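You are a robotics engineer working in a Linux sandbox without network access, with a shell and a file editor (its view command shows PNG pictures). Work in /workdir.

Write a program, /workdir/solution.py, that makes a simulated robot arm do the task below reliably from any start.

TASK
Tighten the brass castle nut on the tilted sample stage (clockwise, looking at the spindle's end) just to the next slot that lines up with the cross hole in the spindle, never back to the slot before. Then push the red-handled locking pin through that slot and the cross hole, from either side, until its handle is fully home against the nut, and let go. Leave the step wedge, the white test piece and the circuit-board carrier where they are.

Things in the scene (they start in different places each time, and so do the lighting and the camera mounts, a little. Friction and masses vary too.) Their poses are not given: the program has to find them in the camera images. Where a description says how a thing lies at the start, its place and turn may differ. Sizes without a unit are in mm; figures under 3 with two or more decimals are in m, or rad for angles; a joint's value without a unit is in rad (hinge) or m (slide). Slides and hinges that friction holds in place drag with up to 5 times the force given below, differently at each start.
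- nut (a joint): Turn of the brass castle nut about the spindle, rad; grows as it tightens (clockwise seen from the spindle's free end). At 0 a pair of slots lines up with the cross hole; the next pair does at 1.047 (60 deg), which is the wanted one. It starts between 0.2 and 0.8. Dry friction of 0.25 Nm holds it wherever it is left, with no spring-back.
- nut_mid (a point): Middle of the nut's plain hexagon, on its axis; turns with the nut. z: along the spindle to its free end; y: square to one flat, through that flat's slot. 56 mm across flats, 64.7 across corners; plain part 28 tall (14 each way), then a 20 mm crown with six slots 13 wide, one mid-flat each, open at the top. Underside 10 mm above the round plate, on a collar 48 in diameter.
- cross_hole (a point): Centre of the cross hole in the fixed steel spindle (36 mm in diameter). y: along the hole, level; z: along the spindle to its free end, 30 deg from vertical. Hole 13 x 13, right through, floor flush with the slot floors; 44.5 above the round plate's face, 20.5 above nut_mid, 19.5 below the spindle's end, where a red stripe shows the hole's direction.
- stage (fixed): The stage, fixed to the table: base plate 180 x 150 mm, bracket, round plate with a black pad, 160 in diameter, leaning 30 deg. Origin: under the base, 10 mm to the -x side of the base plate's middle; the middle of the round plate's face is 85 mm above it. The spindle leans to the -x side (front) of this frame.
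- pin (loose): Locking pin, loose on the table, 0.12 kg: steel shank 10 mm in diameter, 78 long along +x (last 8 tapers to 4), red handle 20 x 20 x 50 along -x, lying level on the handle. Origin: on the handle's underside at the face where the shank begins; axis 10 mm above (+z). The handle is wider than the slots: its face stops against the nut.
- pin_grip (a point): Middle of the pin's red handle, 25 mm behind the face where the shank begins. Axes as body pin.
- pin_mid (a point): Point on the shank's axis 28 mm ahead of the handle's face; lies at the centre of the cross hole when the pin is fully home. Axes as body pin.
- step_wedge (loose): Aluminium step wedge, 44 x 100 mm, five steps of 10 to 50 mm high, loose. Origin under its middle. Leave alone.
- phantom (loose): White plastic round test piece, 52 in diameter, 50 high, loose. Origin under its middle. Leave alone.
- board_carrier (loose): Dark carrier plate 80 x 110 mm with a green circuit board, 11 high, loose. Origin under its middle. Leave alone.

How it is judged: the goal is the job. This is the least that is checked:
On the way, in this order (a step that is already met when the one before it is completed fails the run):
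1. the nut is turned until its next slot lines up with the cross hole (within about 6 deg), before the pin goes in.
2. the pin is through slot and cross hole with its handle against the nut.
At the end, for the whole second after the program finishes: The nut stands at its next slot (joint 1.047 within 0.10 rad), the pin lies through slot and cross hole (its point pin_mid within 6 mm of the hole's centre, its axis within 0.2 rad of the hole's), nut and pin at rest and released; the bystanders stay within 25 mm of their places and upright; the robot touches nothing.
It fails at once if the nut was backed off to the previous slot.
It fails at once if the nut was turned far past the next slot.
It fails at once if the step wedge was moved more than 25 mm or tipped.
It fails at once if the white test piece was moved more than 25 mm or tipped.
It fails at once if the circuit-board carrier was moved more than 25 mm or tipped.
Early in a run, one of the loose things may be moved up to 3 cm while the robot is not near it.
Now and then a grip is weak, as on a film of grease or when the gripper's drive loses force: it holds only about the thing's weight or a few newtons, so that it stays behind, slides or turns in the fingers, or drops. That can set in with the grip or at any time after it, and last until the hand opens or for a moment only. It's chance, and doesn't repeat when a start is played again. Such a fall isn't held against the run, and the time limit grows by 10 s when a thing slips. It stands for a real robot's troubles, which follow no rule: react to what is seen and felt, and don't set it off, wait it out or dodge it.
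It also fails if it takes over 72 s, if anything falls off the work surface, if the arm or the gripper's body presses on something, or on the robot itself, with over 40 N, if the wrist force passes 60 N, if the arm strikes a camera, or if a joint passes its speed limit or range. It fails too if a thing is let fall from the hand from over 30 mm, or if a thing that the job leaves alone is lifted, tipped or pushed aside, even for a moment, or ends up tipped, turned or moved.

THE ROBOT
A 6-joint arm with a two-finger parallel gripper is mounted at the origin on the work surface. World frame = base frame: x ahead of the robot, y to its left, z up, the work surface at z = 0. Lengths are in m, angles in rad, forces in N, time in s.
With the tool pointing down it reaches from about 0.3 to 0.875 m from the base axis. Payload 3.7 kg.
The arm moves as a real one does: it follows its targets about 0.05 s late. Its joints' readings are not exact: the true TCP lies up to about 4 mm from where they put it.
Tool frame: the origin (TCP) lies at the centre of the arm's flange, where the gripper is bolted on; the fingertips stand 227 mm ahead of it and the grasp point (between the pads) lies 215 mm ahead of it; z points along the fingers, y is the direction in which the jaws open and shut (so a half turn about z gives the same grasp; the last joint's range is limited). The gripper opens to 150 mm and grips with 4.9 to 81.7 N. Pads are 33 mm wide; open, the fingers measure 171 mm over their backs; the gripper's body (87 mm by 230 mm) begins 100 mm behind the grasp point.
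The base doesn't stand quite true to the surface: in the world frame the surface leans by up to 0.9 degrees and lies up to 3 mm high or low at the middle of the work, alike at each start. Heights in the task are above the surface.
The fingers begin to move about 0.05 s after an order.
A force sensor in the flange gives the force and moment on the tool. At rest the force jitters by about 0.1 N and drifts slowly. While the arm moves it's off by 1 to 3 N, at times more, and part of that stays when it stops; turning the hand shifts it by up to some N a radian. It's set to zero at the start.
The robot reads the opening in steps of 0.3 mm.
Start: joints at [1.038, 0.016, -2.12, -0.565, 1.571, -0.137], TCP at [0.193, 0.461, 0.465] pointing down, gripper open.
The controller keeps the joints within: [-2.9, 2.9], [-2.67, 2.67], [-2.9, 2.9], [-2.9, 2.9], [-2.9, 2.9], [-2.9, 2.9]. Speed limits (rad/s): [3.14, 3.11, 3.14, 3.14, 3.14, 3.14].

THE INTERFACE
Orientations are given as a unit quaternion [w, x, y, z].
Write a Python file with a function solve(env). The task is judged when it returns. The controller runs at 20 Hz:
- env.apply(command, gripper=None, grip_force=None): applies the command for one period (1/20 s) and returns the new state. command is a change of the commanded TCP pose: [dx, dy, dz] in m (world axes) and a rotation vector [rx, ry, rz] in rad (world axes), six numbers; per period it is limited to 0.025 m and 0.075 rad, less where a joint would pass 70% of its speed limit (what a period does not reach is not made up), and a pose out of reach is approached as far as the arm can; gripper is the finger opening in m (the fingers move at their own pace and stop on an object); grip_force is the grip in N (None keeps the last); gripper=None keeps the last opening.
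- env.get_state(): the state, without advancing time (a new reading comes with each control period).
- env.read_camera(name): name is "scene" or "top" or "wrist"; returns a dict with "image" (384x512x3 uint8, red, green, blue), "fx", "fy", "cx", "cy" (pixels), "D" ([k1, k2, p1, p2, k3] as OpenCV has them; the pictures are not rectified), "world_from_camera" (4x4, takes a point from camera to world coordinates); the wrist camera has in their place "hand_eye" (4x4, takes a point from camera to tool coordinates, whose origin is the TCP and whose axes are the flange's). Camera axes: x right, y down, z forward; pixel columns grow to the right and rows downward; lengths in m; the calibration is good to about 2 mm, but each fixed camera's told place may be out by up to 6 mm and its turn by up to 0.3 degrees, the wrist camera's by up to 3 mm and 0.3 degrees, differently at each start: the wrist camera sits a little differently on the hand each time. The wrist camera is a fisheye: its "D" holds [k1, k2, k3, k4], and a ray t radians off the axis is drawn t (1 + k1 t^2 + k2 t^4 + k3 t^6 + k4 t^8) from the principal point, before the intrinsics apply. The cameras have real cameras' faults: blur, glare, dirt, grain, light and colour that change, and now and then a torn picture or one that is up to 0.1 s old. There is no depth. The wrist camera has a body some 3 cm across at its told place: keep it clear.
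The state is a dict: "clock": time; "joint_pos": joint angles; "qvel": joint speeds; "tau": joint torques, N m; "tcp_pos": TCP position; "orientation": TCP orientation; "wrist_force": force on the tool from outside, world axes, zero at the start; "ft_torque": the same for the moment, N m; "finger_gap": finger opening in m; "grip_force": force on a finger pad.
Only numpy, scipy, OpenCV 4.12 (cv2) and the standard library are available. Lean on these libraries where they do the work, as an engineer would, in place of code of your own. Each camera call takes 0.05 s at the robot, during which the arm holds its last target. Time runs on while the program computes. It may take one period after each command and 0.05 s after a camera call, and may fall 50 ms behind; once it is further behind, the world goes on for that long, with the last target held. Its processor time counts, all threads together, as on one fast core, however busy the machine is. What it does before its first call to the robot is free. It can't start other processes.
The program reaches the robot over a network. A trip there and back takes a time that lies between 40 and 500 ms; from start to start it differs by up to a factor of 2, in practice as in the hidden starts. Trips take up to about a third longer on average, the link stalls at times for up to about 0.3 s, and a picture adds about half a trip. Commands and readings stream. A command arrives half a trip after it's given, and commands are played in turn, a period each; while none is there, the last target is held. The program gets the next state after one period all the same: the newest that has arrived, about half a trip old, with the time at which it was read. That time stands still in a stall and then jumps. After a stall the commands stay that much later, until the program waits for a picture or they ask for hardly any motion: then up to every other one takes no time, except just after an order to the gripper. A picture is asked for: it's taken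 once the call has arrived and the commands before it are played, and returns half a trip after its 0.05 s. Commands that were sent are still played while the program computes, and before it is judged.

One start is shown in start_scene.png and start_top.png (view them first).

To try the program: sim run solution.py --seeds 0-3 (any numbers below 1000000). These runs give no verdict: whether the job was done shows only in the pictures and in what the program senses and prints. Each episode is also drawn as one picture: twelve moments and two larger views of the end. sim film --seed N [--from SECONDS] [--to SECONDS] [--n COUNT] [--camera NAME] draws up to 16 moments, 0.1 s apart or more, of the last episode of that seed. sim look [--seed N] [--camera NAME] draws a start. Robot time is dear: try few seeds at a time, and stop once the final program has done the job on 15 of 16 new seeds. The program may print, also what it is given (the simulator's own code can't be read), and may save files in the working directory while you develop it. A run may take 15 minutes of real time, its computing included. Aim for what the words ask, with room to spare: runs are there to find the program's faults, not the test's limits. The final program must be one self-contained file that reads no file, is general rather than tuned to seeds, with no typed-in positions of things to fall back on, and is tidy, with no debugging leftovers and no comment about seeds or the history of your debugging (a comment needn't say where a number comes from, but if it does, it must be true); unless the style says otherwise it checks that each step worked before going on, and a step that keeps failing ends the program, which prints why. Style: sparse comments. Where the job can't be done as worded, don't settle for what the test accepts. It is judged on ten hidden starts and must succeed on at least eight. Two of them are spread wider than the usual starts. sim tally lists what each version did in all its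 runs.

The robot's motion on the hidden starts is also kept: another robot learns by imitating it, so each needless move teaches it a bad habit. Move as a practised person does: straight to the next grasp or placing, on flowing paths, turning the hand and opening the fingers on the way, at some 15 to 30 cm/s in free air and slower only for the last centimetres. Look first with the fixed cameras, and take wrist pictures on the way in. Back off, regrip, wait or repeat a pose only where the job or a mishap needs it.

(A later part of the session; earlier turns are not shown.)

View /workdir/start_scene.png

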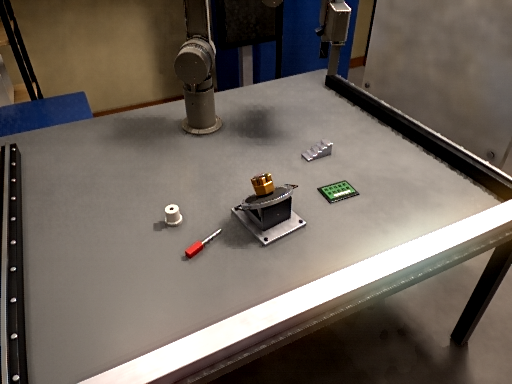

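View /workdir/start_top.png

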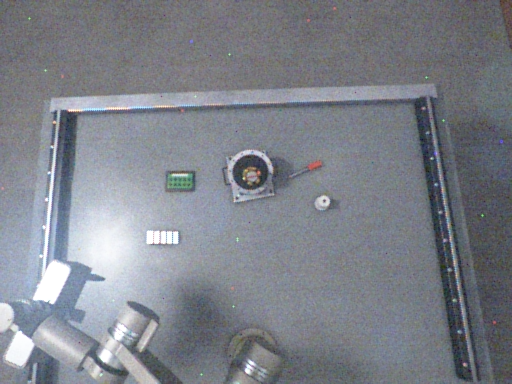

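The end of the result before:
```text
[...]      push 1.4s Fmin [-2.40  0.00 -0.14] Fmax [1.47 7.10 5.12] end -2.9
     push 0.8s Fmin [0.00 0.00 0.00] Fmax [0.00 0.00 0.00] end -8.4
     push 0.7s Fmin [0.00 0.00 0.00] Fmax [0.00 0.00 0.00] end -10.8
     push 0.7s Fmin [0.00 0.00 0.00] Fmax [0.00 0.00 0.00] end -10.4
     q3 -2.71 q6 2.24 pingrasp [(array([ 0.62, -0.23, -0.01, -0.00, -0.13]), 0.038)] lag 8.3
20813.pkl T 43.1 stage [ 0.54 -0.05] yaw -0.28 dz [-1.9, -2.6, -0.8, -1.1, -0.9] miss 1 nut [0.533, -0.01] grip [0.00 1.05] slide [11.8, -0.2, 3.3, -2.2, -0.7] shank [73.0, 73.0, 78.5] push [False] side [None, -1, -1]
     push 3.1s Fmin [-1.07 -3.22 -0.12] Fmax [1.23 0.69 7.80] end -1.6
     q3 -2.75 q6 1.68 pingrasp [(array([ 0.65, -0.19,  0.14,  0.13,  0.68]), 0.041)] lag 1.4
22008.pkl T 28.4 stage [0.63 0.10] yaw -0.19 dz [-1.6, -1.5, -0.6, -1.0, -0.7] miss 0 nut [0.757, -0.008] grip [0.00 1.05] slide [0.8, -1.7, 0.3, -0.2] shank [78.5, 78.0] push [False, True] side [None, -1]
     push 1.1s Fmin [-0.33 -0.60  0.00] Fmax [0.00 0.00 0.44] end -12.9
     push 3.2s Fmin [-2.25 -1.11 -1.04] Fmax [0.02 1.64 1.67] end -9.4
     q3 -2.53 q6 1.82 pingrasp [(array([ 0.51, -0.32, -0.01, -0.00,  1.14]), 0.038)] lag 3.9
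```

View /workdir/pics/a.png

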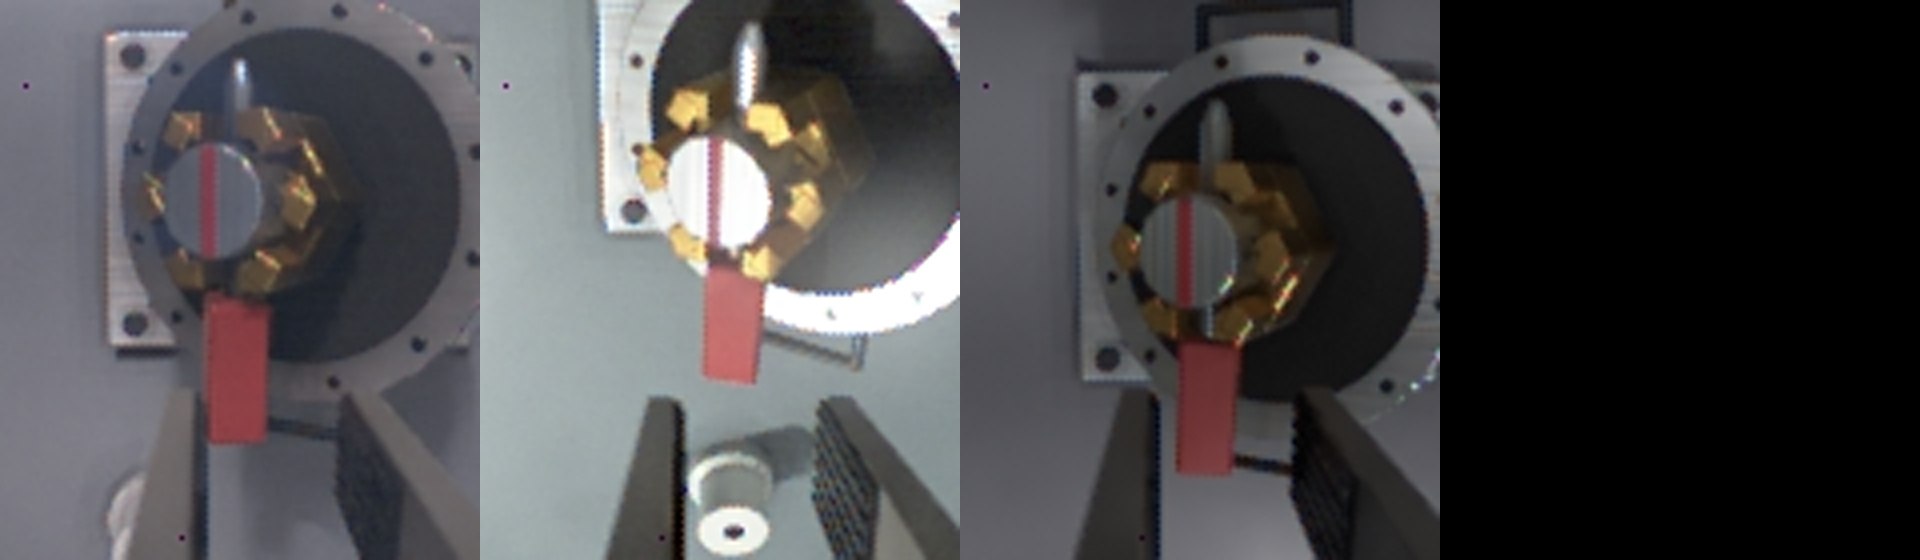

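```bash
cd /workdir; python3 show.py -3 | tail -42; python3 show.py -3 33 43 2
```

View /workdir/pics/a.png

```text
13.50 bring_pin 5 301 -1
16.10 fit_stage 6 303 (array([500.06, -57.82,  89.72]), array([-0.45,  0.18,  9.32]))
16.10 slide_of_handle 6 303 -0.0026999999999999316
16.10 shank_length 6 303 0.0685
16.33 fit_stage 7 305 (array([500.16, -57.57,  88.58]), array([-0.27,  0.30,  9.55]))
16.33 slide_of_handle 7 305 0.00030000000000007104
16.33 shank_length 7 305 0.068
16.00 check_aim 7 305 False
16.33 pin_grasp 7 305 (array([-0.01, -0.00, -0.13]), np.float64(0.038))
22.03 release 7 421 None
16.33 lay_down 7 441 True
23.28 pin_grasp 7 441 (array([-0.01, -0.00, -0.13]), np.float64(0.038))
23.38 fit_handle 8 443 (array([ 635.06, -237.98,   16.45]), array([-0.68, -0.13, -7.27]))
23.38 pin_grasp 8 443 (array([-0.01, -0.00, -0.13]), np.float64(0.038))
24.91 close 8 478 None
23.28 take_pin 8 478 True
25.31 bring_pin 8 528 -1
27.90 fit_stage 9 530 (array([500.06, -57.53,  89.06]), array([-0.29,  0.32,  9.50]))
27.90 slide_of_handle 9 530 0.001300000000000072
27.90 shank_length 9 530 0.07950000000000002
27.81 check_aim 9 530 True
30.74 release 9 588 None
32.04 fit_stage 10 610 (array([499.99, -57.62,  89.82]), array([-0.31,  0.41,  9.54]))
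32.04 slide_of_handle 10 610 -0.03319999999999996
33.48 close 10 644 None
33.88 push 10 672 False
35.27 release 10 677 None
36.62 fit_stage 11 699 (array([499.86, -57.73,  90.17]), array([-0.39,  0.37,  9.47]))
36.62 slide_of_handle 11 699 -0.0036999999999999325
38.09 close 11 731 None
38.44 push 11 746 False
39.19 release 11 750 None
40.49 fit_stage 12 772 (array([499.87, -57.69,  90.18]), array([-0.56,  0.39,  9.40]))
40.49 slide_of_handle 12 772 -0.003199999999999932
41.88 close 12 804 None
42.23 push 12 818 False
42.92 release 12 822 None
44.23 fit_stage 13 844 (array([499.86, -57.74,  90.25]), array([-0.68,  0.39,  9.37]))
44.23 slide_of_handle 13 844 -0.003199999999999932
45.62 close 13 876 None
45.97 push 13 890 False
46.67 release 13 894 None
33.02 p [ 497.71 -151.62  146.74] e [ -5.68   4.12 -10.93] [ 0.10 -1.25  0.07] F [1.24 0.56 0.89] Mz 0.02 g 36.0 0 
33.12 p [ 497.85 -151.50  138.56] e [-5.71  4.29 -8.17] [ 0.07 -1.18  0.04] F [ 0.21 -0.39  0.35] Mz 0.00 g 36.0 0 
33.23 p [ 497.81 -151.47  132.48] e [-5.83  4.25 -5.30] [ 0.06 -1.18  0.04] F [0.35 0.83 1.51] Mz -0.00 g 36.0 0 
33.33 p [ 497.82 -151.46  128.35] e [-5.97  4.27 -2.47] [ 0.06 -1.18  0.04] F [1.25 0.16 0.63] Mz 0.03 g 36.0 0 
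33.42 p [ 497.97 -151.54  126.54] e [-6.15  4.40 -0.93] [ 0.03 -1.20  0.04] F [ 1.27 -0.37  1.53] Mz 0.01 g 36.0 0 
33.52 p [ 498.19 -151.64  126.36] e [-6.30  4.60 -0.75] [-0.01 -1.23  0.03] F [ 1.32 -0.21  0.70] Mz 0.02 g 36.0 0 {'gripper': 0.0, 'grip_force': 40}
33.62 p [ 498.25 -151.67  126.41] e [-6.34  4.66 -0.80] [-0.02 -1.24  0.03] F [1.26 0.04 0.60] Mz 0.02 g 36.0 0 
33.73 p [ 497.95 -152.17  126.36] e [-6.78  4.28 -0.76] [ 0.05 -1.34  0.03] F [-0.87 -3.84 -1.89] Mz -0.05 g 25.0 2 
33.83 p [ 497.36 -152.35  126.02] e [-6.86  3.93 -0.29] [ 0.14 -1.38 -0.09] F [-0.67 -8.43 -3.73] Mz -0.56 g 20.1 40 
33.92 p [ 497.32 -152.34  126.00] e [-7.51  4.26  0.78] [ 0.15 -0.75 -0.09] F [-0.72 -8.09 -3.74] Mz -0.56 g 20.1 40 
34.02 p [ 497.08 -152.39  126.01] e [-10.64   4.38   2.57] [ 0.17  0.44 -0.07] F [-0.22 -6.55 -2.10] Mz -0.43 g 20.1 39 
34.12 p [ 496.32 -151.37  127.72] e [-13.92   4.01   2.77] [0.18 0.52 0.08] F [-2.15 -3.10 -0.07] Mz -0.24 g 20.1 39 
34.23 p [ 495.39 -146.33  129.67] e [-13.47   3.92   2.76] [0.13 0.61 0.07] F [-0.43 -2.64  0.60] Mz -0.16 g 20.1 39 
34.33 p [ 494.74 -141.08  131.70] e [-13.16   4.16   1.00] [ 0.08 -0.63  0.01] F [-0.67 -2.39  1.37] Mz -0.14 g 20.1 39 
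34.42 p [ 493.98 -135.60  132.54] e [-12.65   4.33   0.25] [ 0.07 -1.18 -0.09] F [ 0.94 -2.57  0.44] Mz -0.16 g 20.1 39 
34.52 p [ 493.21 -131.09  132.83] e [-12.03   4.39  -0.06] [ 0.08 -1.25 -0.05] F [-0.54 -3.53  0.82] Mz -0.29 g 20.1 39 
34.62 p [ 492.43 -127.01  132.94] e [-10.40   4.45  -0.21] [ 0.07 -1.27 -0.01] F [-0.34 -4.64 -0.50] Mz -0.33 g 20.1 39 
34.73 p [ 491.81 -123.99  133.03] e [-8.93  4.58 -0.25] [ 0.06 -1.27 -0.00] F [-0.96 -4.70 -0.82] Mz -0.33 g 20.1 39 
34.83 p [ 491.37 -122.13  133.11] e [-8.43  4.67 -0.27] [ 0.05 -1.28  0.01] F [-1.10 -3.77 -0.18] Mz -0.27 g 20.1 39 
34.92 p [ 490.99 -120.77  133.23] e [-8.42  4.66 -0.36] [ 0.04 -1.27  0.03] F [-0.74 -2.75  0.74] Mz -0.22 g 20.1 39 
35.02 p [ 490.66 -119.26  133.27] e [-8.28  4.65 -0.40] [ 0.02 -1.24  0.03] F [-0.83 -2.37  1.05] Mz -0.20 g 20.1 39 
35.12 p [ 490.38 -117.85  133.30] e [-8.24  4.69 -0.44] [ 0.01 -1.24  0.02] F [-0.43 -3.67  0.64] Mz -0.17 g 20.1 39 
35.23 p [ 490.12 -116.46  133.33] e [-6.83  4.66 -0.50] [ 0.01 -1.24  0.02] F [-0.70 -3.83  0.26] Mz -0.17 g 20.1 39 
35.33 p [ 490.07 -116.18  133.56] e [ 0.28 -0.00 -0.23] [-0.00 -1.31  0.03] F [-3.42 -3.42  2.09] Mz -0.11 g 20.1 39 {'gripper': 0.036, 'grip_force': 40}
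35.42 p [ 492.11 -118.38  133.15] e [-2.22  1.63  0.23] [ 0.15 -1.14 -0.20] F [  6.72 -22.05  -6.46] Mz -1.04 g 20.4 40 
35.52 p [ 496.33 -120.54  134.60] e [-5.08  5.45 -1.13] [-0.15 -1.14  0.01] F [ 1.35 -0.51  0.72] Mz 0.01 g 30.8 0 
35.62 p [ 496.34 -120.66  134.63] e [-5.20  5.44 -0.85] [-0.14 -1.17 -0.02] F [ 1.83 -0.76  1.14] Mz 0.01 g 35.4 0 
35.73 p [ 496.29 -120.85  134.65] e [-5.32  5.35  1.13] [-0.12 -1.20 -0.03] F [ 2.08 -0.58  1.16] Mz 0.02 g 36.0 0 
35.83 p [ 495.66 -120.93  134.57] e [-5.16  4.72  6.61] [-0.00 -1.17 -0.02] F [ 1.57 -0.27  0.90] Mz 0.02 g 36.0 0 
35.92 p [ 495.08 -121.01  137.00] e [-4.97  4.16 13.75] [ 0.13 -1.11 -0.01] F [ 2.54 -0.77  1.53] Mz 0.03 g 36.0 0 
36.02 p [ 495.14 -121.25  145.40] e [-5.11  4.20 18.05] [ 0.13 -1.12  0.01] F [ 1.82 -0.31  1.52] Mz 0.02 g 36.0 0 
36.12 p [ 495.40 -121.39  157.47] e [-5.27  4.41 18.69] [ 0.07 -1.16  0.01] F [1.60 0.50 1.64] Mz 0.01 g 36.0 0 
36.23 p [ 495.88 -121.57  171.53] e [-5.62  4.82 14.24] [-0.05 -1.22  0.01] F [ 1.35 -0.12  0.95] Mz 0.00 g 36.0 0 
36.33 p [ 496.46 -121.79  183.95] e [-6.11  5.35  7.26] [-0.18 -1.30  0.02] F [ 1.90 -0.03  0.30] Mz 0.03 g 36.0 0 
36.42 p [ 496.67 -121.86  191.71] e [-6.37  5.56  1.52] [-0.23 -1.33  0.01] F [ 1.15  0.11 -0.10] Mz 0.03 g 36.0 0 
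36.45 p [ 496.60 -121.87  192.79] e [-6.39  5.49  0.74] [-0.22 -1.33  0.02] F [ 1.04 -0.79  0.49] Mz 0.02 g 36.0 0 
36.62 p [ 495.69 -121.58  194.04] e [-5.99  4.64 -0.55] [-0.02 -1.22  0.01] F [1.74 0.14 1.18] Mz 0.01 g 36.0 0 
36.94 p [ 495.58 -121.68  193.97] e [-6.07  4.55 -0.79] [ 0.00 -1.26  0.02] F [2.13 0.20 1.12] Mz 0.02 g 36.0 0 
37.04 p [ 495.53 -121.82  193.88] e [-6.23  4.66 -2.68] [ 0.01 -1.50  0.00] F [1.96 0.34 0.69] Mz 0.02 g 36.0 0 
37.14 p [ 495.75 -121.86  192.45] e [-6.34  5.33 -6.51] [-0.02 -1.89 -0.02] F [ 2.03  0.05 -0.48] Mz 0.03 g 36.0 0 
37.24 p [ 495.70 -122.01  187.60] e [ -6.39   5.96 -10.30] [-0.10 -2.22 -0.03] F [ 1.60 -0.03 -0.34] Mz 0.02 g 36.0 0 
37.34 p [ 494.68 -122.18  178.43] e [ -6.14   5.61 -11.63] [-0.05 -2.19 -0.02] F [1.68 0.41 0.24] Mz 0.01 g 36.0 0 
37.44 p [ 493.56 -122.46  167.15] e [ -6.00   4.91 -10.61] [ 0.03 -1.84  0.02] F [ 1.81  0.51 -0.29] Mz 0.02 g 36.0 0 
37.54 p [ 492.82 -122.65  156.33] e [-5.99  4.32 -8.70] [ 0.09 -1.43  0.06] F [ 0.97 -0.29  1.44] Mz 0.02 g 36.0 0 
37.64 p [ 492.62 -122.61  147.35] e [-5.94  4.16 -7.21] [ 0.10 -1.21  0.06] F [1.36 0.60 0.85] Mz 0.01 g 36.0 0 
37.73 p [ 492.72 -122.50  140.65] e [-5.88  4.27 -6.33] [ 0.07 -1.18  0.04] F [ 2.73 -0.02  0.48] Mz 0.03 g 36.0 0 
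37.84 p [ 492.71 -122.50  134.34] e [-5.98  4.27 -3.69] [ 0.06 -1.18  0.04] F [1.29 0.81 0.88] Mz 0.01 g 36.0 0 
37.93 p [ 492.73 -122.50  130.92] e [-6.05  4.30 -1.90] [ 0.06 -1.19  0.04] F [ 1.07 -0.01  0.63] Mz 0.01 g 36.0 0 
38.04 p [ 492.91 -122.58  129.35] e [-6.20  4.46 -0.72] [ 0.03 -1.21  0.04] F [1.23 0.53 0.32] Mz 0.02 g 36.0 0 
38.14 p [ 493.14 -122.67  129.36] e [-6.33  4.67 -0.75] [-0.02 -1.24  0.03] F [1.35 0.52 0.32] Mz 0.01 g 36.0 0 {'gripper': 0.0, 'grip_force': 40}
38.24 p [ 493.16 -122.68  129.38] e [-6.34  4.69 -0.77] [-0.02 -1.24  0.03] F [1.34 0.25 0.20] Mz 0.02 g 33.2 0 
38.34 p [ 492.73 -122.95  129.18] e [-6.55  4.22 -0.58] [ 0.05 -1.30 -0.02] F [  3.89 -11.78  -9.25] Mz -0.71 g 20.4 39 
38.44 p [ 492.46 -123.05  129.03] e [-6.68  4.44  0.01] [ 0.09 -1.32 -0.09] F [ 1.77 -9.25 -8.02] Mz -0.56 g 20.4 39 
38.54 p [ 492.20 -123.07  129.26] e [-7.35  4.64  1.12] [ 0.09 -0.30 -0.08] F [ 0.50 -5.59 -3.07] Mz -0.40 g 20.4 39 
38.64 p [ 491.64 -122.73  130.30] e [-8.16  4.23  1.12] [ 0.09 -0.10  0.07] F [ 0.89 -0.75  2.26] Mz -0.02 g 20.1 39 
38.73 p [ 491.37 -120.86  131.29] e [-7.70  4.12  1.09] [0.06 0.03 0.04] F [ 0.88 -0.31  2.47] Mz 0.02 g 20.1 39 
38.84 p [ 491.22 -119.04  132.38] e [-7.30  4.20  0.56] [ 0.08 -0.64 -0.01] F [ 1.54 -0.21  2.83] Mz -0.01 g 20.1 39 
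38.94 p [ 490.74 -117.31  132.69] e [-6.93  4.02  0.25] [ 0.13 -1.25 -0.07] F [-3.05  0.00  4.46] Mz 0.04 g 20.1 39 
39.04 p [ 490.65 -117.28  133.03] e [-7.92  4.01 -0.30] [ 0.15 -1.36  0.02] F [-4.74 -1.31  6.06] Mz -0.01 g 20.1 39 
39.14 p [ 490.39 -117.15  133.00] e [-7.74  3.79 -0.26] [ 0.16 -1.43  0.08] F [-6.06 -0.98  6.16] Mz -0.03 g 19.8 39 
39.24 p [ 490.55 -117.24  132.97] e [-0.12  0.14  0.02] [ 0.15 -1.40  0.07] F [ 3.00 -6.91  3.79] Mz -0.24 g 20.1 39 {'gripper': 0.036, 'grip_force': 40}
39.33 p [ 493.58 -121.18  132.39] e [-4.49  2.47  0.71] [ 0.25 -1.14 -0.10] F [-0.28  0.05  1.07] Mz 0.01 g 22.3 0 
39.44 p [ 496.39 -122.06  134.22] e [-5.85  5.11 -1.00] [-0.10 -1.23  0.02] F [ 2.23 -0.82  1.00] Mz 0.04 g 33.9 0 
39.54 p [ 496.39 -122.06  134.22] e [-5.83  5.11 -0.07] [-0.10 -1.23  0.01] F [ 2.26 -1.00  0.71] Mz 0.04 g 35.7 0 
39.64 p [ 495.98 -121.92  134.31] e [-5.53  4.73  3.33] [-0.03 -1.19  0.00] F [ 1.45 -0.51  0.75] Mz 0.03 g 36.0 0 
39.74 p [ 495.49 -121.78  137.03] e [-5.19  4.28  8.10] [ 0.09 -1.14 -0.01] F [2.42 0.19 2.15] Mz 0.03 g 36.0 0 
39.84 p [ 495.51 -121.83  144.48] e [-5.14  4.30 12.08] [ 0.10 -1.14 -0.01] F [ 2.08 -0.14  1.71] Mz 0.03 g 36.0 0 
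39.94 p [ 495.75 -121.92  156.22] e [-5.23  4.51 13.49] [ 0.05 -1.17 -0.01] F [ 1.99 -0.46  1.12] Mz 0.02 g 36.0 0 
40.03 p [ 496.15 -122.07  169.06] e [-5.47  4.86 12.10] [-0.04 -1.22 -0.01] F [ 1.92 -0.77  0.61] Mz 0.02 g 36.0 0 
40.13 p [ 496.74 -122.29  182.02] e [-5.92  5.40  6.67] [-0.18 -1.31 -0.01] F [ 1.19 -0.55 -0.21] Mz 0.02 g 36.0 0 
40.24 p [ 497.03 -122.41  191.13] e [-6.25  5.68  1.10] [-0.25 -1.35 -0.01] F [ 1.71 -0.09  0.19] Mz 0.02 g 36.0 0 
40.34 p [ 496.62 -122.30  193.98] e [-6.13  5.30 -0.85] [-0.16 -1.30 -0.01] F [ 1.72 -0.23  0.31] Mz 0.02 g 36.0 0 
40.44 p [ 496.04 -122.10  193.80] e [-5.83  4.75 -0.64] [-0.03 -1.23 -0.02] F [ 1.38 -0.36  0.36] Mz 0.03 g 36.0 0 
40.67 p [ 495.89 -122.32  193.73] e [-6.02  4.58 -0.62] [-0.01 -1.23  0.01] F [1.48 0.20 0.37] Mz 0.02 g 36.0 0 
40.77 p [ 495.88 -122.38  193.74] e [-6.15  4.65 -1.55] [-0.01 -1.35  0.01] F [1.44 0.19 0.60] Mz 0.01 g 36.0 0 
40.88 p [ 495.81 -122.48  193.08] e [-6.44  4.90 -4.35] [ 0.02 -1.68 -0.01] F [1.51 0.01 0.78] Mz 0.00 g 36.0 0 
40.98 p [ 496.08 -122.44  190.27] e [-6.75  5.83 -8.55] [-0.07 -2.08 -0.03] F [ 0.70 -0.46 -0.06] Mz 0.01 g 36.0 0 
41.08 p [ 495.33 -122.26  183.11] e [ -6.64   5.89 -11.17] [-0.08 -2.23 -0.03] F [ 1.50  0.02 -0.43] Mz 0.02 g 36.0 0 
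41.17 p [ 494.09 -122.15  172.67] e [ -6.37   5.31 -11.26] [-0.01 -2.02  0.00] F [ 1.00 -0.21 -0.53] Mz 0.02 g 36.0 0 
41.27 p [ 493.02 -122.08  161.43] e [-6.14  4.58 -9.59] [ 0.07 -1.61  0.04] F [ 1.65 -0.45  0.70] Mz 0.02 g 36.0 0 
41.38 p [ 492.52 -122.00  151.53] e [-6.00  4.18 -7.84] [ 0.10 -1.28  0.06] F [1.13 0.13 0.62] Mz 0.01 g 36.0 0 
41.48 p [ 492.51 -121.85  143.47] e [-5.88  4.20 -6.45] [ 0.09 -1.18  0.04] F [2.46 0.05 0.99] Mz 0.02 g 36.0 0 
41.58 p [ 492.55 -121.82  136.96] e [-5.93  4.25 -4.64] [ 0.07 -1.18  0.04] F [1.52 0.32 0.20] Mz 0.03 g 36.0 0 
41.67 p [ 492.56 -121.83  132.29] e [-6.02  4.26 -2.48] [ 0.07 -1.18  0.04] F [1.28 0.13 0.39] Mz 0.00 g 36.0 0 
41.77 p [ 492.67 -121.88  129.95] e [-6.13  4.36 -1.00] [ 0.05 -1.19  0.04] F [ 2.03 -0.59  0.93] Mz 0.03 g 36.0 0 
41.88 p [ 492.90 -121.97  129.50] e [-6.27  4.58 -0.66] [ 0.00 -1.22  0.04] F [ 1.88 -0.10  0.35] Mz 0.03 g 36.0 0 
41.98 p [ 493.01 -122.02  129.59] e [-6.33  4.68 -0.74] [-0.02 -1.24  0.03] F [ 1.47 -0.16  0.26] Mz 0.02 g 36.0 0 
42.08 p [ 492.93 -122.03  129.54] e [-6.33  4.60 -0.69] [-0.01 -1.24  0.03] F [ 1.15 -1.60  0.65] Mz -0.01 g 26.2 1 
42.17 p [ 492.49 -122.33  129.36] e [-6.64  4.40 -0.24] [ 0.07 -1.31 -0.08] F [  3.07 -10.55 -10.33] Mz -0.54 g 20.4 39 
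42.27 p [ 492.41 -122.31  129.48] e [-6.87  4.84  0.67] [ 0.06 -0.78 -0.08] F [ 1.50 -8.58 -6.95] Mz -0.49 g 20.4 39 
42.38 p [ 491.77 -122.37  130.10] e [-7.75  4.49  1.23] [ 0.09 -0.10  0.03] F [ 1.33 -2.10  0.23] Mz -0.13 g 20.4 39 
42.48 p [ 491.35 -121.07  131.30] e [-7.82  4.14  0.96] [ 0.06 -0.06  0.06] F [ 0.74 -0.12  2.49] Mz 0.02 g 20.1 39 
42.58 p [ 491.22 -119.20  132.27] e [-7.39  4.16  0.91] [ 0.06 -0.09  0.01] F [ 1.30 -0.39  2.31] Mz 0.02 g 20.1 39 
42.67 p [ 490.88 -117.72  133.00] e [-7.27  4.06  0.27] [ 0.12 -1.14 -0.02] F [-1.59 -1.01  4.50] Mz 0.01 g 20.1 39 
42.77 p [ 490.57 -117.51  133.32] e [-7.94  3.82 -0.22] [ 0.18 -1.44 -0.01] F [-6.08 -1.66  6.78] Mz -0.00 g 20.1 39 
42.88 p [ 490.49 -117.49  133.39] e [-7.91  3.76 -0.29] [ 0.17 -1.49  0.07] F [-7.20 -0.92  6.92] Mz 0.02 g 20.1 39 
42.97 p [ 490.54 -117.54  133.39] e [-0.05  0.05  0.00] [ 0.16 -1.48  0.07] F [-2.19 -4.00  5.50] Mz -0.08 g 20.1 39 {'gripper': 0.036, 'grip_force': 40}
```

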